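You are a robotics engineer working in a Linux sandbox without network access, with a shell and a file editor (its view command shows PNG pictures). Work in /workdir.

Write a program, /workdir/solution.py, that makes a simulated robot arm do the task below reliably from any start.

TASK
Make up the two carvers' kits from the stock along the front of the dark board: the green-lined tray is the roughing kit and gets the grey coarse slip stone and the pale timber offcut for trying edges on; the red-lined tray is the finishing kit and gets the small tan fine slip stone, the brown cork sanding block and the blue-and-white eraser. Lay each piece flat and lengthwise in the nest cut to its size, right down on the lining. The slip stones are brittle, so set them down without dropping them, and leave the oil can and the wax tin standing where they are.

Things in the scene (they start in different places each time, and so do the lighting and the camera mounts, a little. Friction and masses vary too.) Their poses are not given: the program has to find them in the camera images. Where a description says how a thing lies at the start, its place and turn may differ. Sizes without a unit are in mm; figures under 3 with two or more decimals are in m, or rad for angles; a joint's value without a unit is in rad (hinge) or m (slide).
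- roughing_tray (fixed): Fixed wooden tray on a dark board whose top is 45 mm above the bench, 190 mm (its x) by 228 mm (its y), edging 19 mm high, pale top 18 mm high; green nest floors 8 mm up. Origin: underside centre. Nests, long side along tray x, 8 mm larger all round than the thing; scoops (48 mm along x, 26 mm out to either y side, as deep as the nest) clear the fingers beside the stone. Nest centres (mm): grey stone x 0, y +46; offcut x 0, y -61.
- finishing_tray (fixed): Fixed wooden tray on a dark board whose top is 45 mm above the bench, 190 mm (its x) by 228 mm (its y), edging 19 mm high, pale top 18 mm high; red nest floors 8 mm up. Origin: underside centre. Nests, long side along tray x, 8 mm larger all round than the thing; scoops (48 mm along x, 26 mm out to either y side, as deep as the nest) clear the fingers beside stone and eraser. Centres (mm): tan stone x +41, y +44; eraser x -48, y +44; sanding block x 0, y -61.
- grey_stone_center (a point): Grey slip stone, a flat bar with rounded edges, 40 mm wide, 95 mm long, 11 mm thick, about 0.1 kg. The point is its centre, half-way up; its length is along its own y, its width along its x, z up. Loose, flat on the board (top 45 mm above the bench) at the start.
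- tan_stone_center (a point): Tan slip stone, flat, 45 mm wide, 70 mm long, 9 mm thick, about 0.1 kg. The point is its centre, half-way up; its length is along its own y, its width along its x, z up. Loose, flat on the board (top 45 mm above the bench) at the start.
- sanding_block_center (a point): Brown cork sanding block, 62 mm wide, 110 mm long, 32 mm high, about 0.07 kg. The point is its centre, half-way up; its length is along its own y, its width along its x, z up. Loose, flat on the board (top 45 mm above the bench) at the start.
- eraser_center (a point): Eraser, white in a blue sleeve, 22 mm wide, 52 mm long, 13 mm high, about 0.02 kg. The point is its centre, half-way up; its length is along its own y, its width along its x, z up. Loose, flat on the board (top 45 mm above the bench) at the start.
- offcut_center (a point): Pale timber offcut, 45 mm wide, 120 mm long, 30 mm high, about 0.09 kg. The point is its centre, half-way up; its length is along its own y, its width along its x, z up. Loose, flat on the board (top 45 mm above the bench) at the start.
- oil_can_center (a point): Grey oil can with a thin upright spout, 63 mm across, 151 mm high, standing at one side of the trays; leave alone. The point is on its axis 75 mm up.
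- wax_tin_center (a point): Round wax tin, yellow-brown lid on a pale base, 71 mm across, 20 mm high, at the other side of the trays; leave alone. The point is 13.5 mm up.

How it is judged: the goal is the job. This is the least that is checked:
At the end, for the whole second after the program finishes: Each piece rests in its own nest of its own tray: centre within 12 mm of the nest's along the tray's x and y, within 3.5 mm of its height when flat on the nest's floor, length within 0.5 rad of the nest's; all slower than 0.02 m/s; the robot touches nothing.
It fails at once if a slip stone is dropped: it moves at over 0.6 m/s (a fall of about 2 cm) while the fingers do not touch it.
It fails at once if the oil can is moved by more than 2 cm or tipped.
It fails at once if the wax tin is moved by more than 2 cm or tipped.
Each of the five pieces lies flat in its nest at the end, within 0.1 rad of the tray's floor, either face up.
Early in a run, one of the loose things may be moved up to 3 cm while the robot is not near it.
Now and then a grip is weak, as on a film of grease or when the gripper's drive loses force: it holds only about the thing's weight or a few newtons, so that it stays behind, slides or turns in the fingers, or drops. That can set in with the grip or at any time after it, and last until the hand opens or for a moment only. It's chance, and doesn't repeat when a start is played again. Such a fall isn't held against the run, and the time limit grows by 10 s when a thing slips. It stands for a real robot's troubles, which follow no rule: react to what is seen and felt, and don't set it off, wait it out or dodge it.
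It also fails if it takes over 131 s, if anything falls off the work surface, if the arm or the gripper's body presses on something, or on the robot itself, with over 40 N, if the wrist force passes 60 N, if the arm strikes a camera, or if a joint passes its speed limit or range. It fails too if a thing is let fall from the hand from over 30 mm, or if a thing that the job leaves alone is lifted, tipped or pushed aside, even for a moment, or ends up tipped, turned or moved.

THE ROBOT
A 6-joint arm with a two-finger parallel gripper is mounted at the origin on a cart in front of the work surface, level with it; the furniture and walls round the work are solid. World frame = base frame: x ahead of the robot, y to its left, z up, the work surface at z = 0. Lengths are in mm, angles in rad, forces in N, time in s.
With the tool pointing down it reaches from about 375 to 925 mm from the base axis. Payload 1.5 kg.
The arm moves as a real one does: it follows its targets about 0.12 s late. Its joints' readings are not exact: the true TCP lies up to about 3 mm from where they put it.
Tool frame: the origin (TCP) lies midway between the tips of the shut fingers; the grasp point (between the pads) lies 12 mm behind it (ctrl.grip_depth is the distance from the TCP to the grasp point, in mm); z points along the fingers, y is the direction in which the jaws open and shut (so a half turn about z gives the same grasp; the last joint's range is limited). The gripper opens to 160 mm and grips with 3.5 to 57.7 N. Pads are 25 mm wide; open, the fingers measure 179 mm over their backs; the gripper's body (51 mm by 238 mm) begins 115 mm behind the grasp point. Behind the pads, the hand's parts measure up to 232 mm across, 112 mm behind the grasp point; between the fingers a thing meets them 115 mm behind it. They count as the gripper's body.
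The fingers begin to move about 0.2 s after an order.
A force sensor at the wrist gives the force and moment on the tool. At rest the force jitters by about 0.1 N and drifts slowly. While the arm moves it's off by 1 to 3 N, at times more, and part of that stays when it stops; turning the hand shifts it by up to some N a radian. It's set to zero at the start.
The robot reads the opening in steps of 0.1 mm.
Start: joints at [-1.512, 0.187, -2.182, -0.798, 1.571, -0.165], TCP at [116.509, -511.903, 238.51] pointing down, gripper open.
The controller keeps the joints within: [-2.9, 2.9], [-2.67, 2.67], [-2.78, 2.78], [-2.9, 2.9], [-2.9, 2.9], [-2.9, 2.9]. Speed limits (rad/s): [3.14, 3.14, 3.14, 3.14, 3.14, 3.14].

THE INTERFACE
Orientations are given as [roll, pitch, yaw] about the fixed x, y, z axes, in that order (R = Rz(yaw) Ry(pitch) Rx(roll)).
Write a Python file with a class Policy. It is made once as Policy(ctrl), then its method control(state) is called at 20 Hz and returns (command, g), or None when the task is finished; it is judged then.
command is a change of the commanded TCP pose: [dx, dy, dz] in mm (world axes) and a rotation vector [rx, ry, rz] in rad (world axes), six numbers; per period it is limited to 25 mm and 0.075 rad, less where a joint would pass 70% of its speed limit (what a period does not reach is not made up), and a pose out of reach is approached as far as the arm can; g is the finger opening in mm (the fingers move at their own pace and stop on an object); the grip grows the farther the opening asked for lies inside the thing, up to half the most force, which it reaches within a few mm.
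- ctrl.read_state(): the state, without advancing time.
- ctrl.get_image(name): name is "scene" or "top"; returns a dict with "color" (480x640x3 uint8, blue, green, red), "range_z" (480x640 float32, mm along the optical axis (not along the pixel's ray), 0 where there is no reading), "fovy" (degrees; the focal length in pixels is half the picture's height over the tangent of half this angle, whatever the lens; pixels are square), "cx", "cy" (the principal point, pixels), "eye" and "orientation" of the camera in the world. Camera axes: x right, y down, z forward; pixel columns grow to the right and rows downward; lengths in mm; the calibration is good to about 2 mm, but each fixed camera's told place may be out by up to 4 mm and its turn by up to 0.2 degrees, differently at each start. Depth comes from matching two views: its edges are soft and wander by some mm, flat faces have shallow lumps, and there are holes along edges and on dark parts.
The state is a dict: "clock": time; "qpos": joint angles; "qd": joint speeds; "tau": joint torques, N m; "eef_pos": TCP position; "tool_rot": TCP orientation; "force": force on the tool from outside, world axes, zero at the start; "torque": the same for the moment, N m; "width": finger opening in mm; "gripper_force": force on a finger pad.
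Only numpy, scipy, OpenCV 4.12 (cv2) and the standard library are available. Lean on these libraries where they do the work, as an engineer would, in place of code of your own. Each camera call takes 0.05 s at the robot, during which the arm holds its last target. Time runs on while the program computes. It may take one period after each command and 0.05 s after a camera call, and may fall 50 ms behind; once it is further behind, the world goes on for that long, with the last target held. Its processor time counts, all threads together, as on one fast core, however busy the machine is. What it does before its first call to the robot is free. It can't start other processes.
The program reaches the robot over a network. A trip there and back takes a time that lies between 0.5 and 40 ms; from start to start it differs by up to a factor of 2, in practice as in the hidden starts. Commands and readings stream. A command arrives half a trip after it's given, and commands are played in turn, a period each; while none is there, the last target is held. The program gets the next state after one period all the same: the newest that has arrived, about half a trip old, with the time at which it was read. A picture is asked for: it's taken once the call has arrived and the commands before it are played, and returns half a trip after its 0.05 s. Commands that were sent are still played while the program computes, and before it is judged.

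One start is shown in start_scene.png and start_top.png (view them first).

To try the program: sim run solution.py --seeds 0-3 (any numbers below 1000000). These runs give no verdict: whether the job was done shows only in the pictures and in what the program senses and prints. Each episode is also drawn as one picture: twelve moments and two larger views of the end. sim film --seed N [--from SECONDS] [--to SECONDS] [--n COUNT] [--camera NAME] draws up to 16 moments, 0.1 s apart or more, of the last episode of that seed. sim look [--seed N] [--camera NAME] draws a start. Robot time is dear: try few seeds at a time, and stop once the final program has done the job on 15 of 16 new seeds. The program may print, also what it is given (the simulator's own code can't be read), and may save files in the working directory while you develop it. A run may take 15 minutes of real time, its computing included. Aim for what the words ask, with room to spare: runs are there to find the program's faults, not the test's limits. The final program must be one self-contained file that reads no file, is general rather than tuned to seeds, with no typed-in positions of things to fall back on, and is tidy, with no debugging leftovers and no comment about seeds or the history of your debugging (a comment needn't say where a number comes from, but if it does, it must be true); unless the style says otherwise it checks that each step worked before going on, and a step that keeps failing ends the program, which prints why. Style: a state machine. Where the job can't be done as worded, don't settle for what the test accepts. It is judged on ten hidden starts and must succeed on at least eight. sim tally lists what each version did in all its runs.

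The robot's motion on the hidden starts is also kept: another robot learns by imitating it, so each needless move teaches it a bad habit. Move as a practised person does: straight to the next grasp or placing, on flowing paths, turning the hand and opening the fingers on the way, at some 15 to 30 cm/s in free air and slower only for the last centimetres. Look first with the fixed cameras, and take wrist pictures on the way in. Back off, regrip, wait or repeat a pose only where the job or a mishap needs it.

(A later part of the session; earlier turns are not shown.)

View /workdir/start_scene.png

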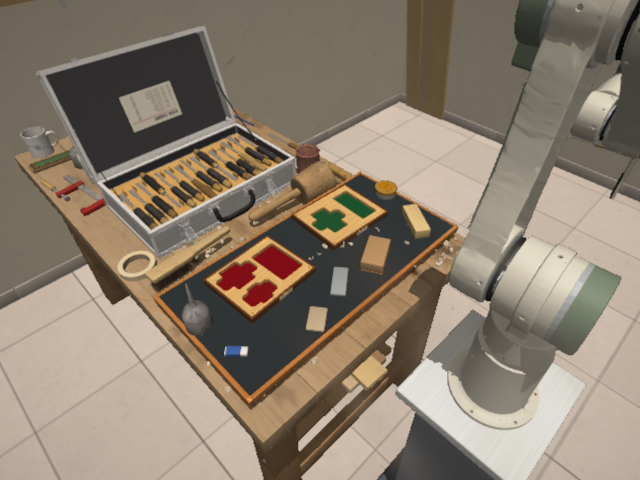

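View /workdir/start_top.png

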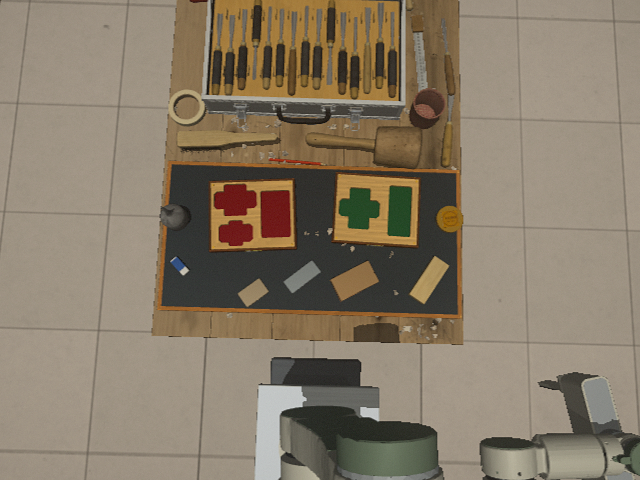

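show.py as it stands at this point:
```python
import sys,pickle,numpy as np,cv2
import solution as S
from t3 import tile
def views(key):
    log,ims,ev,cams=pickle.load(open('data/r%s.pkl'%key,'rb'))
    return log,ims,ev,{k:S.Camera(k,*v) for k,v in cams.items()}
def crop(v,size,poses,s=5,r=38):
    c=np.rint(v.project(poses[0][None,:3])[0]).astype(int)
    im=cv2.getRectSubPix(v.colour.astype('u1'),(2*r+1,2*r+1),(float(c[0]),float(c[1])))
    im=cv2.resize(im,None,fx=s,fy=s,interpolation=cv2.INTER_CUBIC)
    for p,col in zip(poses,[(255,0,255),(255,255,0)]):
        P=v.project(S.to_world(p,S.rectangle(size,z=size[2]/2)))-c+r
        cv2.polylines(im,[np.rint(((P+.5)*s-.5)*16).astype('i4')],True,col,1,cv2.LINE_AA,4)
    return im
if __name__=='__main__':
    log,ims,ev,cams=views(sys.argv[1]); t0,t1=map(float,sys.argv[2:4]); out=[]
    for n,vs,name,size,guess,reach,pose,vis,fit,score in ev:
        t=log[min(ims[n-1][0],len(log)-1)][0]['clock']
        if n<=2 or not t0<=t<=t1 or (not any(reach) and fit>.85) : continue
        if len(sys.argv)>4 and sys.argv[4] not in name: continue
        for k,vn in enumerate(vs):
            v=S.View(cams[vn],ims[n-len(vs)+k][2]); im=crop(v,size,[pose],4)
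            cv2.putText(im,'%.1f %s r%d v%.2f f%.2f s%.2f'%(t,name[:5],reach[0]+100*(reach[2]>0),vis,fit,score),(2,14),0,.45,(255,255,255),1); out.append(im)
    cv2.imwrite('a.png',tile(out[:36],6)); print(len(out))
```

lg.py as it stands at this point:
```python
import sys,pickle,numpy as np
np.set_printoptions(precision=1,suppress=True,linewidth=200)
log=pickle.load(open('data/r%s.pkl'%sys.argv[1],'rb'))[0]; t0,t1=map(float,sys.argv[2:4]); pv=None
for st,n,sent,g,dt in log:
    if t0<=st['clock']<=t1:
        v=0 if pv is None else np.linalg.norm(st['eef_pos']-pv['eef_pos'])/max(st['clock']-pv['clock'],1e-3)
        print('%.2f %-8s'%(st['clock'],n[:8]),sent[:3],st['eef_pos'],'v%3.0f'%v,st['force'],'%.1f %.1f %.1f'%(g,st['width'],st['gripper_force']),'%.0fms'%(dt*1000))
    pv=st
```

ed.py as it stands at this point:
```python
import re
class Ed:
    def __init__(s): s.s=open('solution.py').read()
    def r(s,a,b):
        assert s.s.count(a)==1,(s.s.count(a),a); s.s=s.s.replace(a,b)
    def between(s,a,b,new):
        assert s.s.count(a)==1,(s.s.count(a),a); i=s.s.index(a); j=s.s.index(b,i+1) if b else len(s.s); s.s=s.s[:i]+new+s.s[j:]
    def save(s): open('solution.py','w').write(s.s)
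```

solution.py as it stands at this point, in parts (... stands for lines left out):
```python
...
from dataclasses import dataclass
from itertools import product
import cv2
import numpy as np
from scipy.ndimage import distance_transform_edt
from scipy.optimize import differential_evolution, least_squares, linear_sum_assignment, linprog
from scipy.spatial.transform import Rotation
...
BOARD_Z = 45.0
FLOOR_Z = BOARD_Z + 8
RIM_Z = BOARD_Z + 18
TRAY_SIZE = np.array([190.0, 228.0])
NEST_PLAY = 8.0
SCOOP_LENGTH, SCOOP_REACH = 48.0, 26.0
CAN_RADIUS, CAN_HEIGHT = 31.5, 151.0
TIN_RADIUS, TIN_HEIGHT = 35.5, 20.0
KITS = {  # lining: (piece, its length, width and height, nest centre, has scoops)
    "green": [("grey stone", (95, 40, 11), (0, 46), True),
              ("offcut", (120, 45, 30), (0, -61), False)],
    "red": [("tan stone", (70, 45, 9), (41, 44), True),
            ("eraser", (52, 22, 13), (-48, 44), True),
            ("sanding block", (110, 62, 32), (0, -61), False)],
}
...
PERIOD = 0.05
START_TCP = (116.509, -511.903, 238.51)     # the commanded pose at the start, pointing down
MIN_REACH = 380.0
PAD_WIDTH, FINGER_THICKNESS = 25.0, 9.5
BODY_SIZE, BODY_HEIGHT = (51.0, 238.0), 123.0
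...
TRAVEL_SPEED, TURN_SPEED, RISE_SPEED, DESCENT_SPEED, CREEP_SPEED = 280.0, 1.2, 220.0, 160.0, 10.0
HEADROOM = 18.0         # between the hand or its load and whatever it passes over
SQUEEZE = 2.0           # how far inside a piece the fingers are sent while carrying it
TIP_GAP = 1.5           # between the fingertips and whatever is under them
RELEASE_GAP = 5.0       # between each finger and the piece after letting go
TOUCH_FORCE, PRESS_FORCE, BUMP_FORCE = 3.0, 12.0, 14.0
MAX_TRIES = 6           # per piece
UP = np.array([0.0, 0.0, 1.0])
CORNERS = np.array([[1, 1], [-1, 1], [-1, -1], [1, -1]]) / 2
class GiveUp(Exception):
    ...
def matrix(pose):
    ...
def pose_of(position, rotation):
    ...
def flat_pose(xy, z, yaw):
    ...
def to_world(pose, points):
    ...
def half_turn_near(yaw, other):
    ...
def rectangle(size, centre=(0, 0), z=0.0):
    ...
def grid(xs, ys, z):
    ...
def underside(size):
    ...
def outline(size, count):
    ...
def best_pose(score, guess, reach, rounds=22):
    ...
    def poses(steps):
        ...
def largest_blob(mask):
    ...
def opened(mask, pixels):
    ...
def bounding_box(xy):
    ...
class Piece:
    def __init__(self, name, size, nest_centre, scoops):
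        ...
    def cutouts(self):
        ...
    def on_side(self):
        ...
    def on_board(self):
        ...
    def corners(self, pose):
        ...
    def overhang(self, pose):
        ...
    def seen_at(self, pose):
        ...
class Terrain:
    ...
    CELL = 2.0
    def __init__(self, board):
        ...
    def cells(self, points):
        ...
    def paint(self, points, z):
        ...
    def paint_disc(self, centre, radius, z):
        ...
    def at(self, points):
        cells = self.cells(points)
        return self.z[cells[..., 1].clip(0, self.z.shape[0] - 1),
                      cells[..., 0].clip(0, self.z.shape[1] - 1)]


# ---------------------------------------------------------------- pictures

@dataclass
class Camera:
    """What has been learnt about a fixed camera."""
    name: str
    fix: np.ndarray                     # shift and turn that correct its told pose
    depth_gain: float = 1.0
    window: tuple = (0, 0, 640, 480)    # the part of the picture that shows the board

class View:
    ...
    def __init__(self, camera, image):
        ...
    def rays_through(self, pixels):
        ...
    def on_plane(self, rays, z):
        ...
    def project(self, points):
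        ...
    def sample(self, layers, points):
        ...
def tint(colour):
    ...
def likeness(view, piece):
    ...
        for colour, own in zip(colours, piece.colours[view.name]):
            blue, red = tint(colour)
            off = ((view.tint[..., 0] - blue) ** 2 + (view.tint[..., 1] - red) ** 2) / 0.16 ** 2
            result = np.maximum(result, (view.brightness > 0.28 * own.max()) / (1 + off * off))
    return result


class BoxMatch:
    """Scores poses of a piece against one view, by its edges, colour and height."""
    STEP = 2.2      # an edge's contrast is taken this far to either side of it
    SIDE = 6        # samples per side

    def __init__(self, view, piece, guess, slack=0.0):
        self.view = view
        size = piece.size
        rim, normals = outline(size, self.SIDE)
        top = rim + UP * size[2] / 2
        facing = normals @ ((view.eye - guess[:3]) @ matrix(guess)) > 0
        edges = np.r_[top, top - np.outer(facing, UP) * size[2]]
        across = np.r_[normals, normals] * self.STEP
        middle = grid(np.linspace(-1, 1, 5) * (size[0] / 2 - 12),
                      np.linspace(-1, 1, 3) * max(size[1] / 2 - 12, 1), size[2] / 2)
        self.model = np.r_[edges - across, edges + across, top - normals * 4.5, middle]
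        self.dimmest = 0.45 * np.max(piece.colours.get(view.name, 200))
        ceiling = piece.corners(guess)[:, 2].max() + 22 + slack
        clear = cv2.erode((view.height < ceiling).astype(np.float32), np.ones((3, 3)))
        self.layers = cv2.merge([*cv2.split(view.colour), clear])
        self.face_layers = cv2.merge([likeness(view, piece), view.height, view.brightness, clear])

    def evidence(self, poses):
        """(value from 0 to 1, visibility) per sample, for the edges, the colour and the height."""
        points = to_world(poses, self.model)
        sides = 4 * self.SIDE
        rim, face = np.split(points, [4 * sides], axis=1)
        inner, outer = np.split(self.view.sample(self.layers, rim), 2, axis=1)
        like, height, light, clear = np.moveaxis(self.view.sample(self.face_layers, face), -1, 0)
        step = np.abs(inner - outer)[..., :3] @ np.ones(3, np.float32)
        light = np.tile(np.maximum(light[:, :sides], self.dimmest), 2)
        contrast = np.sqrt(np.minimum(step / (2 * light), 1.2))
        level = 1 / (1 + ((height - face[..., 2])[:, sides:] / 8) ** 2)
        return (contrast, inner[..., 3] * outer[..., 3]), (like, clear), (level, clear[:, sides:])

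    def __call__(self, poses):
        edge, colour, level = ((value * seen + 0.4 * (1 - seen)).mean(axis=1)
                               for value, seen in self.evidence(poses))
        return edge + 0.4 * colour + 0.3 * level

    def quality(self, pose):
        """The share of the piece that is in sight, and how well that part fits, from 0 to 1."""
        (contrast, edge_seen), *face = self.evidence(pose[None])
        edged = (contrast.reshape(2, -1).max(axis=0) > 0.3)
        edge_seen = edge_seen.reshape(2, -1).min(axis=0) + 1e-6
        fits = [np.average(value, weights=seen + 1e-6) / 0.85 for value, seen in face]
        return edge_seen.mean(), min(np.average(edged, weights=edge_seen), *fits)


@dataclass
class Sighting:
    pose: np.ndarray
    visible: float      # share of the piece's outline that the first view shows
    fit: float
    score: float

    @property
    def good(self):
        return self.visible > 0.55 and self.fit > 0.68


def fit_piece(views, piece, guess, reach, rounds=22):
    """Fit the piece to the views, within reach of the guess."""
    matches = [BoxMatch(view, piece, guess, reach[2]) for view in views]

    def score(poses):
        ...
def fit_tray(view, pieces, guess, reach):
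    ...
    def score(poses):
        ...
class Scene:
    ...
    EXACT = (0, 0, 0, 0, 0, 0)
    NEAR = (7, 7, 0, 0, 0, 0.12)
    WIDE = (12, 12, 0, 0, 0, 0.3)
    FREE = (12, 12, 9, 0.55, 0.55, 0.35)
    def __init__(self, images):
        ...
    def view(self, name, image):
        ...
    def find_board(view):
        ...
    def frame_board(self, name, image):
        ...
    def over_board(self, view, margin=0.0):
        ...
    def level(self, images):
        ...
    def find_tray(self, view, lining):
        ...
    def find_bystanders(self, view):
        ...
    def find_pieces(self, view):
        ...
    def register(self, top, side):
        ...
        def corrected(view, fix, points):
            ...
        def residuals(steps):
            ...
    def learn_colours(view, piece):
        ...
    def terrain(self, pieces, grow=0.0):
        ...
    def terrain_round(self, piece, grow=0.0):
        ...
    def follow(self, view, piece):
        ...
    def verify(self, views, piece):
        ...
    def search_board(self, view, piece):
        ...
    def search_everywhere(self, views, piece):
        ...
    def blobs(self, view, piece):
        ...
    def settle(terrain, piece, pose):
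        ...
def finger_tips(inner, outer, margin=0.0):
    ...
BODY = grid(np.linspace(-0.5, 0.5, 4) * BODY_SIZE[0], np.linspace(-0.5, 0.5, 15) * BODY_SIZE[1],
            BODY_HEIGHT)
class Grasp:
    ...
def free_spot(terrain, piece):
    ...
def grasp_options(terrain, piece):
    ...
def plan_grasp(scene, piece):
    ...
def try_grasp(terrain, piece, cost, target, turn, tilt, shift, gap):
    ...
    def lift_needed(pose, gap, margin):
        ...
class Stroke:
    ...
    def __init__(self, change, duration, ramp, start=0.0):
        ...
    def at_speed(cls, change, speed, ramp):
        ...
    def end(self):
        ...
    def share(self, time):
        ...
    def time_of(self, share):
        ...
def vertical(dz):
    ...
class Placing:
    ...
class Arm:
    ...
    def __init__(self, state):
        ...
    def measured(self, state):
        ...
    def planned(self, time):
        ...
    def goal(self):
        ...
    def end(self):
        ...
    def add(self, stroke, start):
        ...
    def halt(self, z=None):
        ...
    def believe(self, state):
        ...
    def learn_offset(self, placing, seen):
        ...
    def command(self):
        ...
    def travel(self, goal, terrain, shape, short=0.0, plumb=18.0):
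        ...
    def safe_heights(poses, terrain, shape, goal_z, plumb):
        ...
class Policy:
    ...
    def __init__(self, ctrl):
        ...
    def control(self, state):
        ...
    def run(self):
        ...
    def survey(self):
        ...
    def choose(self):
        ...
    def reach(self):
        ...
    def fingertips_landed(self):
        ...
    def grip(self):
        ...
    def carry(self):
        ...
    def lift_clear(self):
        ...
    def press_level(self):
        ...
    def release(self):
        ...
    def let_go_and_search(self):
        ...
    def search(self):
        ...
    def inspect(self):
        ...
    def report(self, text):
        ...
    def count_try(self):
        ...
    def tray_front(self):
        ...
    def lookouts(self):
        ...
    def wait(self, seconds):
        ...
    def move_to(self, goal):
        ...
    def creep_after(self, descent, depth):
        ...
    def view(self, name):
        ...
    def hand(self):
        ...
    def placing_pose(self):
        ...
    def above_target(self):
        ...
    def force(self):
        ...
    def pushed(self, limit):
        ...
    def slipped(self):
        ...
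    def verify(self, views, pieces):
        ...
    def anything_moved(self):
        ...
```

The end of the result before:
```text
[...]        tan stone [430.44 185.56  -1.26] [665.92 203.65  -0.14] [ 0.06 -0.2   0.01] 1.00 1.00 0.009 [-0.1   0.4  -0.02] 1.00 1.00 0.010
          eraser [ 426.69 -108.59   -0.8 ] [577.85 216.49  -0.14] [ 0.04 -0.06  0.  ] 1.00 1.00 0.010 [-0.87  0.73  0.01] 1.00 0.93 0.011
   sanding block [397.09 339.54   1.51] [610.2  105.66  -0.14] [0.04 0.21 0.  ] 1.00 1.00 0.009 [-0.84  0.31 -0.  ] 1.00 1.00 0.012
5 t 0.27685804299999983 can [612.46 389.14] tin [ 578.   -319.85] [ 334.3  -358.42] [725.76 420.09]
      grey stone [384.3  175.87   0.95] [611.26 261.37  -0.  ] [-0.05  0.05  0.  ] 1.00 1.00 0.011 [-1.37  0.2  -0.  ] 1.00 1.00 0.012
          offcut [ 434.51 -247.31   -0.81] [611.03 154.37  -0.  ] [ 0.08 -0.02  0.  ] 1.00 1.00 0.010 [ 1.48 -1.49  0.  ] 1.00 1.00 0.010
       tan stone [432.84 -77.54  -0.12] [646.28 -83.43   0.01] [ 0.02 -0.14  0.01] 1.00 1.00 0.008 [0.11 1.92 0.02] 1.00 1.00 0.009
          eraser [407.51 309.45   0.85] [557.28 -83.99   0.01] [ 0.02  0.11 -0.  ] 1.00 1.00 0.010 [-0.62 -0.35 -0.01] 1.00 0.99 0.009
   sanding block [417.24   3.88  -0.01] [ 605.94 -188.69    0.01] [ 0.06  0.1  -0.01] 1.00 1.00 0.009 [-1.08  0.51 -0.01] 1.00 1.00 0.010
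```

```bash
cd /workdir; sim run dev2.py --seeds 0-2
```

```text
seed 0: ran (27.47 s, 0.4 s of it while the program computed)
  peaks (forces smoothed over 0.04 s; joint_speed as a share of its limit): {'wrist_N': 18.05, 'joint_speed': 0.48}
  printed:
    0.0 reach offcut [ 412.24 -299.7    61.      0.      0.      0.56] cost 0 open 71 
          held 44.9 F 28.8 inhand [-0.4  0.  -1.8] offz 0.0
          5.4 early -0.3 F 28.8
    5.7 reach grey stone [432.87 -98.32  46.5    0.     0.     0.01] cost 0 open 66 
          seen offcut err [ 0.4 -1.3] off [-0.1 -1.   0.2] vis 1.00 fit 0.96
          held 39.8 F 28.8 inhand [0.4 0.  4.3] offz 0.2
          10.3 early -0.5 F 28.9
    10.6 reach tan stone [441.69  -0.99  46.5    0.     0.     0.62] cost 0 open 71 
          seen grey stone err [-0.3 -1.7] off [-0.3 -1.8  0.2] vis 1.00 fit 1.00
          held 44.6 F 28.9 inhand [0.  0.  2.3] offz 0.2
          15.1 early -0.7 F 28.9
    15.3 reach eraser [462.93 125.75  46.5    0.     0.    -0.93] cost 0 open 48 
          seen tan stone err [ 0.5 -0.4] off [-0.1 -2.   0.2] vis 0.92 fit 1.00
          held 21.1 F 28.8 inhand [-0.6 -0.   4.4] offz 0.2
          19.5 early -0.4 F 28.8
    19.8 reach sanding block [421.39 316.98  63.     0.     0.    -0.92] cost 0 open 88 
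          seen eraser err [ 2.  -0.1] off [ 1.7 -1.6  0.2] vis 1.00 fit 1.00
          held 62.4 F 28.9 inhand [-0.8 -0.  -2.6] offz 0.2
          24.3 early -0.2 F 28.8
          seen sanding block err [-1.5 -0.5] off [ 0.9 -2.   0.2] vis 1.00 fit 0.88
    26.0 s: both kits are made up
    KEY 32113 [('grey', [0.39, -1.84, -0.01]), ('offc', [0.81, -5.74, 0.02]), ('tan ', [0.8, -0.02, -0.0]), ('eras', [0.66, 0.34, -0.01]), ('sand', [-1.34, -0.18, -0.01])]
seed 1: ran (29.6 s, 0.33 s of it while the program computed)
  peaks (forces smoothed over 0.04 s; joint_speed as a share of its limit): {'wrist_N': 17.6, 'joint_speed': 0.44}
  printed:
    0.0 reach sanding block [ 420.97 -258.83   63.      0.      0.     -0.31] cost 0 open 88 
          held 62.4 F 28.8 inhand [-0.5  0.  -2.7] offz 0.0
          5.9 early -0.4 F 28.8
    6.1 reach eraser [463.44 137.6   46.5    0.     0.     1.24] cost 0 open 48 
    7.3 s: the grey stone has moved
          held 21.2 F 28.8 inhand [-0.  -0.   5.3] offz 0.4
          11.2 early -0.3 F 28.8
    11.4 reach tan stone [436.5   58.72  46.5    0.     0.    -0.15] cost 0 open 71 
          seen eraser err [-1.1  1.5] off [-0.2  1.2  0.4] vis 1.00 fit 0.94
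          seen sanding block err [-6.2 -0.3] off [-2.1 -0.5  0.4] vis 1.00 fit 0.75
          held 44.6 F 28.8 inhand [1.3 0.  2.4] offz 0.4
          15.7 early -0.7 F 28.9
    16.0 reach grey stone [401.85 306.33  46.5    0.     0.    -0.38] cost 0 open 66 
          seen tan stone err [0.5 1.3] off [-1.9  0.1  0.4] vis 1.00 fit 1.00
          held 39.8 F 28.8 inhand [-0.2 -0.   3.3] offz 0.4
          21.1 early -0.3 F 28.9
    21.4 reach offcut [ 432.86 -127.13   61.      0.      0.      1.47] cost 0 open 71 
          seen grey stone err [0.8 0.9] off [-1.6  0.6  0.4] vis 1.00 fit 1.00
          held 44.9 F 28.9 inhand [-0.3  0.  -1.6] offz 0.4
          26.5 early -0.5 F 28.9
          seen offcut err [-1.7  1. ] off [-2.6  1.   0.4] vis 1.00 fit 0.88
    28.1 s: both kits are made up
    KEY 32338 [('grey', [0.17, 1.31, 0.0]), ('offc', [-0.94, 0.5, -0.0]), ('tan ', [-0.7, 1.53, -0.0]), ('eras', [-1.93, 1.5, -0.0]), ('sand', [1.51, 1.62, -0.01])]
seed 2: ran (29.82 s, 0.33 s of it while the program computed)
  peaks (forces smoothed over 0.04 s; joint_speed as a share of its limit): {'wrist_N': 14.97, 'joint_speed': 0.5}
  printed:
    0.0 reach eraser [ 445.17 -279.32   46.5     0.      0.     -1.49] cost 0 open 48 
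    2.0 s: the tan stone has moved
    2.0 reach eraser [ 445.17 -279.32   46.5     0.      0.     -1.49] cost 0 open 48 
          held 21.2 F 28.8 inhand [0.1 0.  5.4] offz 0.5
          6.4 early -1.3 F 5.8
    6.7 reach tan stone [ 435.28 -138.77   46.5     0.      0.      0.67] cost 0 open 71 
          seen eraser err [0.6 0.9] off [0.  0.7 0.5] vis 1.00 fit 1.00
          held 44.6 F 28.9 inhand [-0.7  0.   2.3] offz 0.5
          10.9 early -0.6 F 28.9
    11.1 reach sanding block [431.46  50.69  63.     0.     0.     0.55] cost 0 open 88 
          seen tan stone err [-0.2  0.3] off [-0.1  0.9  0.5] vis 1.00 fit 1.00
          held 62.4 F 28.8 inhand [-0.8  0.  -2.8] offz 0.5
          16.3 early -7.3 F 15.4
    16.6 reach grey stone [402.12 173.58  46.5    0.     0.     1.24] cost 0 open 66 
          seen sanding block err [2.4 0. ] off [0.6 0.3 0.5] vis 1.00 fit 1.00
          held 39.8 F 28.8 inhand [0.  0.  3.4] offz 0.5
          21.7 early -0.7 F 28.9
    21.9 reach offcut [429.47 310.54  61.     0.     0.     1.36] cost 0 open 71 
          seen grey stone err [-0.4  1.3] off [0.4 0.8 0.5] vis 1.00 fit 1.00
          held 44.9 F 28.9 inhand [-0.7 -0.  -1.6] offz 0.5
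          26.7 early -0.3 F 28.9
          seen offcut err [-1.8  0.9] off [-0.3  1.2  0.5] vis 1.00 fit 0.82
    28.3 s: both kits are made up
    KEY 30790 [('grey', [-1.21, 1.89, -0.01]), ('offc', [-1.77, 0.95, -0.01]), ('tan ', [-0.2, 0.14, -0.01]), ('eras', [2.1, 0.97, -0.04]), ('sand', [2.83, -0.01, -0.0])]
seed 0 drawn, picture: /workdir/pics/film_11_0.png
seed 1 drawn, picture: /workdir/pics/film_11_1.png
seed 2 drawn, picture: /workdir/pics/film_11_2.png
3 run
```

```bash
cd /workdir; python3 show.py 32113 25 30; cp a.png b.png; python3 show.py 32338 7 14; python3 -c "
import cv2,numpy as np;cv2.imwrite('a.png',np.vstack([cv2.imread('b.png'),cv2.imread('a.png')]))"; python3 lg.py 30790 3.7 6.8 | awk 'NR%2==0';  python3 lg.py 30790 12.8 16.8 | awk 'NR%2==0'
```

View /workdir/a.png

```text
10
6
3.75 grip     [ 445.2 -279.3   46. ] [ 445.  -279.3   45.6] v  2 [-0.1 -0.2  0.3] 16.0 27.6 0.0 0ms
3.85 carry    [ 445.2 -279.3   46.3] [ 445.  -279.3   45.7] v  1 [-0.  -0.1  0.2] 20.5 21.2 28.8 2ms
3.95 carry    [ 445.2 -279.2   51.8] [ 445.  -279.2   45.7] v  1 [ 0.1 -0.   0.1] 20.5 21.2 28.8 1ms
4.05 carry    [ 446.4 -276.8   65.7] [ 444.4 -278.8   46.8] v 20 [ 0.6 -0.5 -1.5] 20.5 21.2 28.8 0ms
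4.15 carry    [ 450.1 -269.3   79.8] [ 444.1 -278.5   54.7] v105 [-1.1 -0.6 -1.7] 20.5 21.2 28.8 0ms
4.25 carry    [ 456.7 -255.8   85.8] [ 446.9 -275.9   70.3] v174 [-0.1 -0.8 -0.1] 20.5 21.2 28.8 0ms
4.35 carry    [ 465.7 -237.5   86.2] [ 453.1 -268.    84.3] v170 [-0.8 -1.   1. ] 20.5 21.6 5.4 0ms
4.45 carry    [ 475.5 -217.5   86.2] [ 460.8 -253.    88.9] v185 [-0.1 -0.1  0.5] 20.5 21.6 4.5 0ms
4.55 carry    [ 485.3 -197.5   86.2] [ 468.9 -233.2   88. ] v221 [-0.1  0.1 -1. ] 20.5 21.6 4.5 1ms
4.65 carry    [ 495.1 -177.5   86.2] [ 478.5 -212.9   88. ] v226 [ 0.2 -0.8  0.7] 20.5 21.6 4.5 0ms
4.75 carry    [ 504.9 -157.5   86.2] [ 487.7 -192.3   87.6] v224 [ 0.3 -0.1 -0.4] 20.5 21.6 4.5 1ms
4.85 carry    [ 514.7 -137.4   86.2] [ 497.7 -172.3   87.6] v223 [ 0.3  0.6 -0.8] 20.5 21.6 4.5 0ms
4.95 carry    [ 524.5 -117.4   86.2] [ 507.5 -152.3   87.6] v223 [-0.1  0.2 -0.9] 20.5 21.6 4.5 0ms
5.05 carry    [534.3 -97.4  86.2] [ 517.3 -132.3   87.5] v223 [-0.7  0.1 -0.7] 20.5 21.6 4.5 0ms
5.15 carry    [543.7 -78.3  86.1] [ 527.1 -112.3   87.5] v223 [-0.5 -0.5 -0.7] 20.5 21.6 4.5 0ms
5.25 carry    [551.1 -63.2  84. ] [536.8 -92.4  87.5] v220 [ 0.7  0.8 -0.3] 20.5 21.6 4.5 0ms
5.35 carry    [555.6 -54.   77.7] [546.  -74.4  87.2] v194 [ 0.1  1.2 -0.2] 20.5 21.6 4.5 0ms
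5.45 carry    [557.3 -50.5  68.8] [552.9 -60.9  84.2] v142 [0.5 0.7 0.3] 20.5 21.6 4.5 0ms
5.55 carry    [557.6 -50.   61.3] [556.2 -53.2  76.7] v106 [-0.1  1.1  0.4] 20.5 21.6 4.5 0ms
5.65 carry    [557.6 -50.   57.3] [556.7 -50.8  66.8] v103 [ 0.1  0.9 -0.9] 20.5 21.6 4.5 0ms
5.75 carry    [557.6 -50.   55.9] [555.9 -50.6  59. ] v 66 [-0.1 -0.1 -1.1] 20.5 21.6 4.5 0ms
5.85 carry    [557.6 -50.   54.9] [556.4 -50.6  56. ] v 20 [-0.3  0.  -0.5] 20.5 21.6 4.5 0ms
5.95 carry    [557.6 -50.   53.9] [557.5 -50.7  55.8] v 11 [-0.2  0.4 -0.1] 20.5 21.6 4.5 1ms
6.05 carry    [557.6 -50.   52.9] [557.9 -50.5  55.3] v  8 [-0.4  0.5  0.1] 20.5 21.6 4.5 0ms
6.15 carry    [557.6 -50.   51.9] [557.8 -50.3  54.1] v 12 [ 0.   0.6 -0.2] 20.5 21.6 4.5 0ms
6.25 carry    [557.6 -50.   50.9] [557.8 -50.2  53. ] v 10 [ 0.1 -0.1  0.4] 20.5 21.6 4.5 0ms
6.35 carry    [557.6 -50.   49.9] [558.4 -50.2  52.4] v 11 [0.1 0.6 2.8] 20.5 21.6 4.7 0ms
6.45 release  [557.6 -50.   52.6] [559.6 -50.4  52.4] v 12 [-0.4  0.3  8.5] 31.2 21.6 5.9 0ms
6.55 release  [557.6 -50.   52.6] [559.1 -50.4  52.4] v 15 [0.1 0.2 3.2] 31.2 21.6 3.2 0ms
6.65 reach    [557.6 -50.   52.9] [558.2 -50.5  52.5] v  9 [-0.2 -0.8  0.4] 31.2 24.9 0.2 7ms
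6.75 reach    [557.6 -50.   58.7] [558.1 -50.3  52.5] v 12 [ 0.7 -0.3  0.8] 31.2 30.5 0.1 0ms
12.88 reach    [431.4  50.   62.8] [435.6  49.9  74. ] v 97 [-0.3  1.1 -0.3] 88.0 88.0 0.0 0ms
12.97 reach    [431.4  50.   62.5] [435.   49.9  67.2] v 57 [-0.1  0.4 -0.7] 88.0 88.0 0.0 0ms
13.07 grip     [431.4  50.   62.5] [433.8  50.1  64.4] v 23 [-0.   0.2 -0.3] 56.0 88.0 0.0 0ms
13.23 grip     [431.4  50.   62.5] [433.1  50.1  64.1] v  3 [-0.3  0.4  0.1] 56.0 88.0 0.0 0ms
13.33 grip     [431.4  50.   62.5] [432.6  50.1  63.7] v  7 [-0.2  0.3  0.1] 56.0 75.5 0.0 0ms
13.43 grip     [431.4  50.   62.5] [432.3  50.2  63.3] v  3 [-0.8  0.2  2.1] 56.0 62.4 28.8 0ms
13.53 carry    [431.4  50.   64.3] [432.3  50.2  63.3] v  0 [-1.4  0.2  4.3] 61.2 62.4 28.8 0ms
13.63 carry    [432.4  48.7  74.3] [432.3  50.2  63.3] v  1 [0.7 0.3 2.5] 61.2 62.4 28.8 0ms
13.73 carry    [437.   42.8  90.3] [428.8  50.   64.9] v 53 [-1.   0.8 -3.3] 61.2 62.4 28.8 1ms
13.83 carry    [446.7  30.2 102.7] [429.4  47.7  76.1] v143 [-1.2  0.8 -1.9] 61.2 62.4 28.8 0ms
13.93 carry    [461.   11.6 106.3] [437.2  40.1  92.9] v215 [-0.7  1.8  0. ] 61.2 62.4 19.1 0ms
14.03 carry    [477.8 -10.2 106.3] [450.2  25.8 104.6] v231 [-0.6  1.1  0.8] 61.2 62.4 15.5 0ms
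14.13 carry    [494.9 -32.4 106.3] [464.9   6.1 106.9] v254 [ 0.2  1.2 -0.1] 61.2 62.4 15.4 0ms
14.23 carry    [512.  -54.6 106.3] [481.1 -15.7 106.3] v276 [-0.5  0.7 -1.1] 61.2 62.4 15.4 0ms
14.33 carry    [529.1 -76.8 106.3] [497.7 -37.9 105.6] v277 [ 0.3  1.2 -1.4] 61.2 62.4 15.4 0ms
14.43 carry    [546.2 -99.  106.3] [514.5 -60.  105.2] v278 [-0.3 -0.3 -1.1] 61.2 62.4 15.4 0ms
14.53 carry    [ 563.1 -120.9  106.3] [531.4 -82.  104.8] v278 [-0.9  0.1 -2. ] 61.2 62.4 15.4 0ms
14.63 carry    [ 577.7 -139.9  104.9] [ 548.3 -104.   104.5] v277 [-0.6  0.7 -0.4] 61.2 62.4 15.4 0ms
14.73 carry    [ 587.8 -152.9   99.5] [ 564.7 -125.3  104.1] v264 [0.1 0.1 0. ] 61.2 62.4 15.4 0ms
14.83 carry    [ 592.7 -159.3   90.7] [ 578.7 -143.1  102. ] v211 [ 0.3 -0.4 -0. ] 61.2 62.4 15.4 0ms
14.93 carry    [ 593.9 -160.9   81.9] [ 587.1 -154.3   95.4] v140 [ 0.5 -0.7 -0.4] 61.2 62.4 15.4 0ms
15.03 carry    [ 593.9 -160.9   76.4] [ 589.9 -158.6   85.3] v108 [ 0.1 -0.7 -1.1] 61.2 62.4 15.4 0ms
15.13 carry    [ 593.9 -160.9   74.1] [ 590.6 -159.1   77.2] v 72 [-0.1  0.3 -1.2] 61.2 62.4 15.4 0ms
15.23 carry    [ 593.9 -160.9   73.1] [ 591.5 -159.4   73.5] v 29 [ 0.1  0.2 -1.3] 61.2 62.4 15.4 0ms
15.33 carry    [ 593.9 -160.9   72.1] [ 593.  -159.9   73.2] v 17 [-0.1  0.7 -0.7] 61.2 62.4 15.4 0ms
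15.43 carry    [ 593.9 -160.9   71.1] [ 594.  -160.4   73.3] v  8 [ 0.2  0.3 -0.3] 61.2 62.4 15.4 0ms
15.53 carry    [ 593.9 -160.9   70.1] [ 594.  -160.6   72.3] v 12 [-0.3  0.4 -0.6] 61.2 62.4 15.4 0ms
15.63 carry    [ 593.9 -160.9   69.1] [ 593.9 -160.7   71. ] v 12 [-0.2  0.5 -0.7] 61.2 62.4 15.4 1ms
15.73 carry    [ 593.9 -160.9   68.1] [ 594.6 -161.    70.5] v 10 [-0.3  0.4  2.1] 61.2 62.4 15.4 1ms
15.83 carry    [ 593.9 -160.9   67.1] [ 594.7 -161.    69.5] v 11 [0.  0.7 1.8] 61.2 62.4 15.4 0ms
15.93 carry    [ 593.9 -160.9   66.1] [ 594.5 -161.    68.3] v 13 [0.1 0.8 1.9] 61.2 62.4 15.4 0ms
16.03 carry    [ 593.9 -160.9   65.1] [ 594.4 -161.    67.1] v 11 [-0.1  0.3  2. ] 61.2 62.4 15.4 0ms
16.13 carry    [ 593.9 -160.9   64.1] [ 594.4 -161.    66. ] v 11 [-0.1  0.4  1.6] 61.2 62.4 15.4 0ms
16.23 carry    [ 593.9 -160.9   63.4] [ 594.4 -161.    65. ] v 10 [0.4 0.1 1.8] 61.2 62.4 15.4 0ms
16.33 release  [ 593.9 -160.9   64.2] [ 594.3 -161.    64. ] v 10 [0.2 0.5 1.7] 72.4 62.5 15.4 0ms
16.43 release  [ 593.9 -160.9   64.2] [ 594.2 -160.9   63.5] v  3 [0.6 0.3 0.5] 72.4 62.5 15.4 0ms
16.53 release  [ 593.9 -160.9   64.2] [ 594.  -160.9   63.5] v  2 [0.3 0.3 0. ] 72.4 62.5 15.4 0ms
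16.63 reach    [ 593.9 -160.9   66.1] [ 593.6 -160.9   63.5] v  3 [-0.3  0.5  0.1] 72.4 70.1 0.0 0ms
16.73 reach    [ 593.9 -160.9   76.1] [ 593.5 -160.9   63.9] v  6 [ 0.1  0.1 -0.3] 72.4 72.1 0.0 0ms
```

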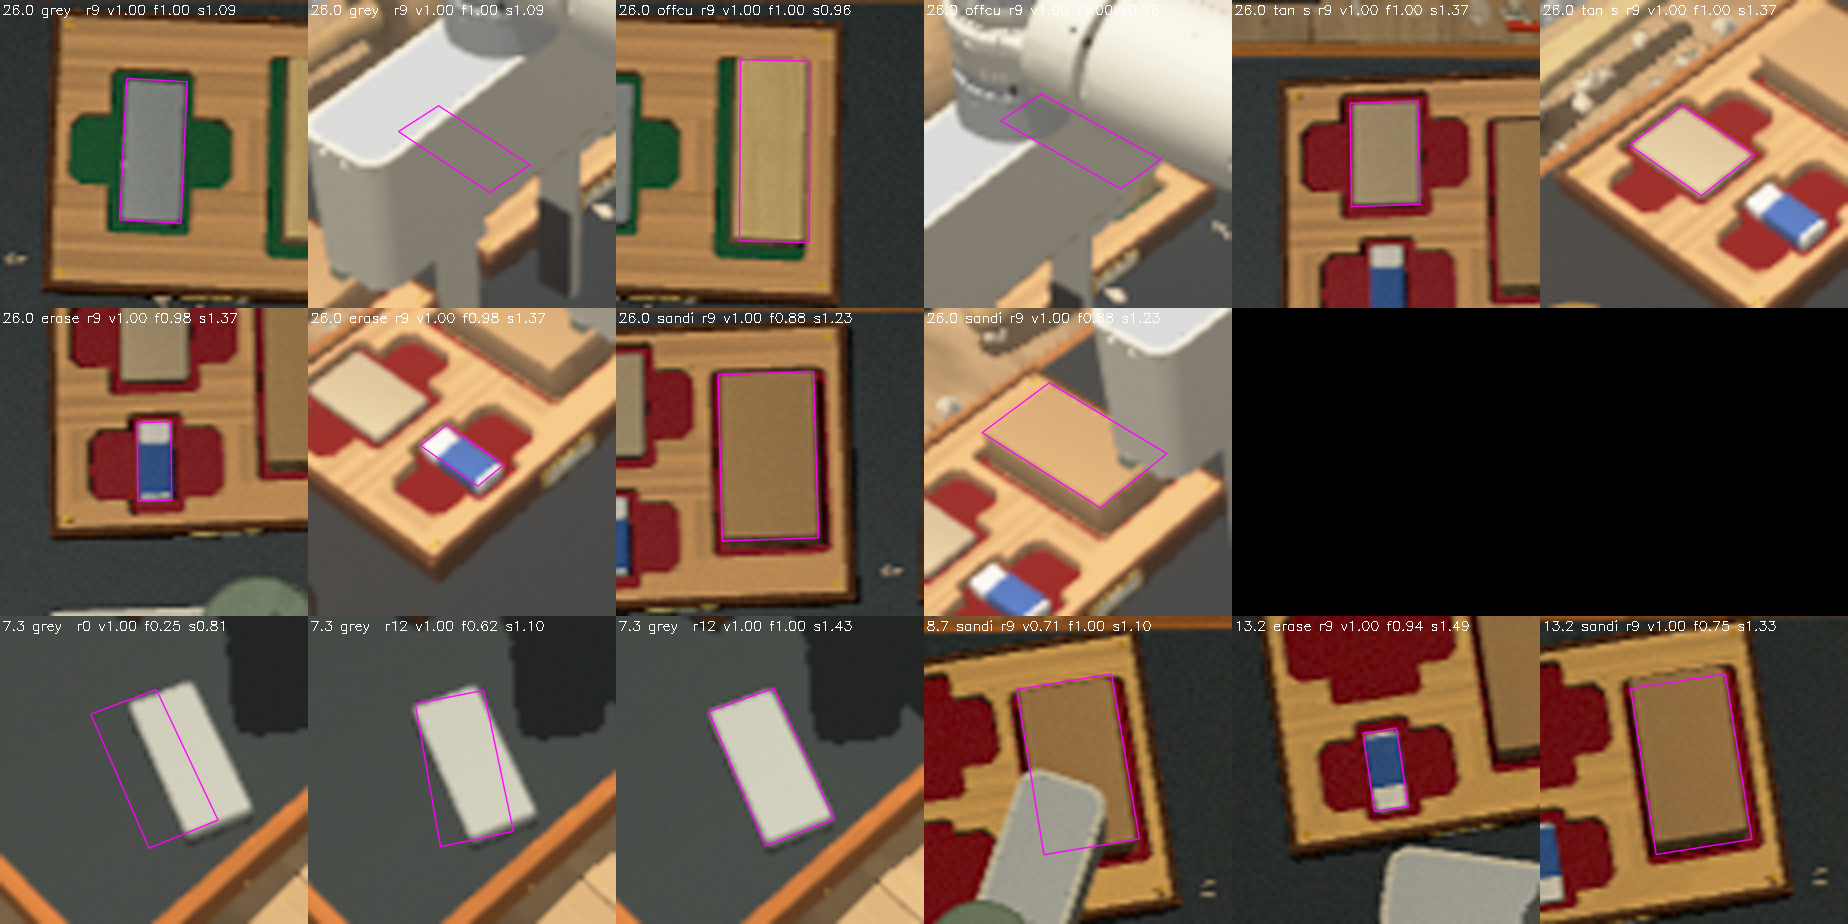

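```bash
cd /workdir; cat > t5.py <<'E'
import sys,glob,numpy as np,cv2,solution as S
from show import *
np.set_printoptions(precision=1,suppress=True,linewidth=200)
out=[]
for key in sys.argv[1:]:
    log,ims,ev,cams=views(key)
    sc=S.Scene({n:i for _,n,i in ims[:2]})
    rel=[i for i in range(1,len(log)) if log[i][1]=='release' and log[i-1][1]!='release']
    for p in sc.pieces:
        near=[i for i in rel if np.linalg.norm(log[i][2][:2]-p.nest[:2])<20]
        if not near: continue
        i0=near[-1]; row=[]
        for k,n,im in ims:
            if n=='top' and k>i0:
                v=sc.view(n,im); s=S.fit_piece([v],p,p.nest,(9,9,0,0,0,.2))
                if s.visible>.75:
                    row.append('%s f%.2f'%((s.pose-log[i0][2])[:2],s.fit))
                    if p.size[2]>20: out.append(crop(v,p.size,[s.pose],4,30))
        print(key,'%13s'%p.name,*row)
cv2.imwrite('a.png',tile(out[:40],8))
E
python3 t5.py 32113 32338 30790
python3 - <<'E'
from ed import Ed
e=Ed()
e.between("class BoxMatch:","@dataclass\nclass Sighting",'''class BoxMatch:
    """Scores poses of a piece against one view, by its edges, colour and height."""
    STEP = 2.2      # an edge's contrast is taken this far to either side of it
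    SIDE = 6        # samples per side

    def __init__(self, view, piece, guess, slack=0.0):
        self.view = view
        length, width, height = piece.size
        rim, normals = outline(piece.size, self.SIDE)
        top = rim + UP * height / 2
        facing = normals @ ((view.eye - guess[:3]) @ matrix(guess)) > 0
        low = top - np.outer(facing, UP) * height       # the foot of each side that shows
        step, inset = normals * self.STEP, normals * np.clip(0.3 * height, 4.5, 9)
        middle = grid(np.linspace(-1, 1, 8) * (length / 2 - 12),
                      np.linspace(-1, 1, 3) * max(width / 2 - 12, 1), height / 2)
        self.model = np.r_[top - step, top + step, low - step, low + step, top - inset, middle]
        self.low_weight = np.where(facing, 0.35, 0.0)
        self.dimmest = 0.45 * np.max(piece.colours.get(view.name, 200))
        ceiling = piece.corners(guess)[:, 2].max() + 22 + slack
        clear = cv2.erode((view.height < ceiling).astype(np.float32), np.ones((3, 3)))
        self.layers = cv2.merge([*cv2.split(view.colour), clear])
        self.face_layers = cv2.merge([likeness(view, piece), view.height, clear])

    def evidence(self, poses):
        """Per sample: the top and the low edge's contrast, the colour's and the height's match.

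        Each comes as (value from 0 to about 1, visibility).
        """
        points = to_world(poses, self.model)
        count = 4 * self.SIDE
        inner, outer, low_inner, low_outer, face = np.split(
            self.view.sample(self.layers, points[:, :5 * count]), 5, axis=1)
        light = 2 * np.maximum(face[..., 1:3].max(axis=-1), self.dimmest)

        def apart(first, second):
            return np.abs(first - second) @ np.float32([1, 1, 1, 0]) / light

        top = np.sqrt(np.clip(apart(outer, face) - apart(inner, face), 0, 1.2))
        low = np.sqrt(np.minimum(apart(low_inner, low_outer), 1.2))
        face = points[:, 4 * count:]
        like, height, clear = np.moveaxis(self.view.sample(self.face_layers, face), -1, 0)
        level = 1 / (1 + ((height - face[..., 2])[:, count:] / 8) ** 2)
        return ((top, inner[..., 3] * outer[..., 3]), (low, low_inner[..., 3] * low_outer[..., 3]),
                (like, clear), (level, clear[:, count:]))

    def __call__(self, poses):
        top, low, colour, level = (value * seen + 0.4 * (1 - seen)
                                   for value, seen in self.evidence(poses))
        edges = top + self.low_weight * (low - top)
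        return edges.mean(axis=1) + 0.4 * colour.mean(axis=1) + 0.3 * level.mean(axis=1)

    def quality(self, pose):
        """The share of the piece that is in sight, and how well that part fits, from 0 to 1."""
        (top, top_seen), (low, low_seen), *face = self.evidence(pose[None])
        edge_seen = np.minimum(top_seen, low_seen) + 1e-6
        fits = [np.average(value, weights=seen + 1e-6) / 0.85 for value, seen in face]
        return edge_seen.mean(), min(np.average(np.maximum(top, low) > 0.3, weights=edge_seen), *fits)


''')
e.save()
E
python3 t5.py 32113 32338 30790; python3 t3.py | grep -v "^   \(top\|scene\)\|view" | cut -c1-15,58-; python3 t5.py 32113 32338 30790 >/dev/null
```

View /workdir/a.png

```text
32113    grey stone [ 0.6 -2.8] f1.00 [ 0.5 -2.7] f1.00 [ 0.6 -2.9] f1.00 [ 0.6 -2.8] f1.00
32113        offcut [ 1.  -1.8] f0.96 [ 0.9 -1.7] f1.00 [ 0.9 -5.7] f1.00 [ 0.9 -1.7] f0.96 [ 0.9 -5.8] f1.00
32113     tan stone [ 1.  -2.3] f1.00 [ 1.  -2.7] f1.00 [ 1.1 -2.5] f1.00
32113        eraser [ 1.4 -2.1] f1.00 [ 1.3 -1.9] f1.00
32113 sanding block [ 4.  -2.3] f1.00
32338    grey stone [-0.3  1. ] f1.00 [-0.3  1.1] f1.00
32338        offcut [-3.   1.5] f1.00
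32338     tan stone [-0.4  1.1] f1.00 [-0.5  1.3] f1.00 [-0.3  1.2] f1.00
32338        eraser [-1.2  1.3] f0.94 [-1.1  1.5] f1.00 [-1.   1.5] f1.00 [-1.   1.3] f1.00
32338 sanding block [-5.1 -0.2] f0.75 [2.4 1.6] f1.00 [2.5 1.6] f1.00 [2.3 1.5] f1.00
30790    grey stone [0.3 1.7] f1.00 [0.1 1.5] f1.00
30790        offcut [3.1 1.6] f1.00
30790     tan stone [-0.9  1. ] f1.00 [-1.  1.] f1.00 [-0.8  1.2] f1.00 [-1.  1.] f1.00
30790        eraser [2.3 0.6] f1.00 [2.2 0.7] f1.00 [2.1 1. ] f1.00 [2.4 0.6] f0.99
30790 sanding block [1.9 0.7] f1.00 [2.  0.5] f1.00 [2.  0.8] f1.00
32113    grey stone [-0.1 -2.6] f1.00 [-0.1 -2.6] f1.00 [-0.2 -2.6] f1.00 [ 0.1 -2.5] f1.00
32113        offcut [ 0.7 -1.6] f0.96 [ 0.6 -1.5] f1.00 [ 0.4 -1.7] f0.96 [ 0.8 -1.6] f0.96 [ 0.5 -1.6] f0.96
32113     tan stone [ 0.7 -2.4] f1.00 [ 1.  -2.2] f1.00 [ 0.8 -2.3] f1.00
32113        eraser [ 0.5 -1.4] f1.00 [ 0.8 -1.9] f1.00
32113 sanding block [-0.6 -1.9] f1.00
32338    grey stone [-0.8  1.2] f1.00 [-0.7  1.3] f1.00
32338        offcut [-3.2  1.6] f1.00
32338     tan stone [-0.7  1.4] f1.00 [-0.5  1.5] f1.00 [-0.4  1.2] f1.00
32338        eraser [-0.8  1.4] f0.92 [-0.8  1.4] f1.00 [-0.9  1.7] f1.00 [-0.8  1.4] f1.00
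32338 sanding block [1.6 1.7] f1.00 [1.5 1.8] f1.00 [1.6 1.7] f1.00 [1.6 1.7] f1.00
30790    grey stone [0.2 1.4] f1.00 [0.2 1.7] f1.00
30790        offcut [-1.6  1.2] f1.00
30790     tan stone [-0.7  1.1] f1.00 [-0.9  1.2] f1.00 [-0.9  1.3] f1.00 [-0.9  1.2] f1.00
30790        eraser [1.1 1.1] f1.00 [1.1 1.1] f1.00 [1.2 1.5] f1.00 [1.1 1.2] f1.00
30790 sanding block [-2.7  1.6] f1.00 [-2.6  1.7] f1.00 [-2.6  1.8] f1.00
0 t 0.282838391323.86] [ 337.34 -354.28] [727.14 424.01]
      grey ston0.07] [ 0.08 -0.22  0.  ] 1.00 1.00 0.010 [-1.32 -0.06 -0.  ] 1.00 1.00 0.012
          offcu16    0.07] [-0.08  0.08 -0.  ] 1.00 1.00 0.009 [ 0.4   0.38 -0.  ] 1.00 1.00 0.012
       tan ston0.14] [ 0.12 -0.04 -0.01] 1.00 1.00 0.009 [-0.65  0.47 -0.01] 1.00 1.00 0.011
          erase0.14] [ 0.02 -0.08  0.  ] 1.00 0.96 0.011 [-0.36  0.38 -0.05] 1.00 1.00 0.010
   sanding bloc   0.14] [-0.02  0.07  0.  ] 1.00 1.00 0.010 [ 0.1   0.83 -0.01] 1.00 1.00 0.012
1 t 0.283486790-321.74] [ 343.36 -358.66] [734.77 421.82]
      grey ston0.13] [ 0.16 -0.2  -0.  ] 1.00 1.00 0.011 [-0.13  0.19 -0.  ] 1.00 1.00 0.010
          offcu0.13] [ 0.07 -0.84  0.  ] 0.91 1.00 0.009 [-0.63 -1.05 -0.  ] 1.00 1.00 0.012
       tan ston  -0.12] [ 0.01 -0.01  0.  ] 1.00 1.00 0.011 [-0.06  0.34  0.01] 1.00 1.00 0.010
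          erase  -0.12] [-0.    0.13  0.01] 1.00 0.96 0.009 [-0.44  2.05 -0.04] 1.00 0.91 0.010
   sanding bloc  -0.12] [-0.04 -0.15  0.  ] 1.00 1.00 0.010 [-0.56  0.72  0.  ] 1.00 1.00 0.012
2 t 0.222487995-330.08] [ 339.1 -364.4] [731.28 417.61]
      grey ston0.03] [-0.18  0.04 -0.  ] 1.00 1.00 0.009 [0.16 0.26 0.01] 1.00 1.00 0.010
          offcu0.03] [-0.26  0.05  0.  ] 1.00 1.00 0.010 [-0.04  0.04  0.  ] 1.00 1.00 0.009
       tan ston0.06] [0.03 0.04 0.  ] 1.00 1.00 0.008 [-1.37  0.42 -0.02] 1.00 1.00 0.009
          erase0.06] [ 0.23 -0.08 -0.01] 1.00 0.98 0.009 [ 0.02  0.6  -0.04] 1.00 0.99 0.010
   sanding bloc55    0.06] [0.12 0.04 0.01] 1.00 1.00 0.009 [ 0.17  0.19 -0.  ] 1.00 1.00 0.011
3 t 0.252712461 385.27] [ 341.98 -360.24] [734.44 421.34]
      grey ston0.04] [ 0.17 -0.05  0.01] 1.00 1.00 0.010 [-0.52  0.68  0.01] 1.00 1.00 0.008
          offcu76   -0.04] [ 0.02 -0.09 -0.  ] 1.00 1.00 0.009 [ 0.42  0.93 -0.02] 0.74 1.00 0.009
       tan ston0.04] [ 0.01 -0.17 -0.01] 1.00 1.00 0.009 [-0.05 -0.12  0.  ] 1.00 1.00 0.009
          erase0.04] [ 0.04 -0.05  0.  ] 1.00 1.00 0.009 [-0.49  0.46  0.01] 1.00 1.00 0.012
   sanding bloc0.04] [-0.22 -0.24  0.  ] 1.00 1.00 0.008 [-0.42 -0.09 -0.  ] 1.00 1.00 0.009
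4 t 0.225670202-321.52] [ 338.56 -359.17] [729.3  418.87]
      grey ston   0.11] [ 0.1   0.04 -0.  ] 1.00 1.00 0.010 [-0.19  0.95 -0.  ] 1.00 1.00 0.009
          offcu   0.11] [ 0.03 -0.05 -0.01] 1.00 1.00 0.008 [ 0.15 -0.72  0.  ] 1.00 1.00 0.009
       tan ston0.14] [ 0.06 -0.2   0.01] 1.00 1.00 0.009 [-0.1   0.4  -0.02] 1.00 1.00 0.010
          erase  -0.14] [ 0.04 -0.06  0.  ] 1.00 1.00 0.010 [-0.87  0.73  0.01] 1.00 0.93 0.011
   sanding bloc0.14] [0.04 0.21 0.  ] 1.00 1.00 0.009 [-0.84  0.31 -0.  ] 1.00 1.00 0.011
5 t 0.259874938319.85] [ 334.3  -358.42] [725.76 420.09]
      grey ston0.  ] [-0.05  0.05  0.  ] 1.00 1.00 0.013 [-1.37  0.2  -0.  ] 1.00 1.00 0.011
          offcu  -0.  ] [ 0.08 -0.02  0.  ] 1.00 1.00 0.011 [ 1.48 -1.49  0.  ] 1.00 1.00 0.010
       tan ston0.01] [ 0.02 -0.14  0.01] 1.00 1.00 0.008 [0.11 1.92 0.02] 1.00 1.00 0.009
          erase0.01] [ 0.02  0.11 -0.  ] 1.00 1.00 0.010 [-0.62 -0.35 -0.01] 1.00 0.99 0.010
   sanding bloc   0.01] [ 0.06  0.1  -0.01] 1.00 1.00 0.009 [-1.08  0.51 -0.01] 1.00 1.00 0.010
```

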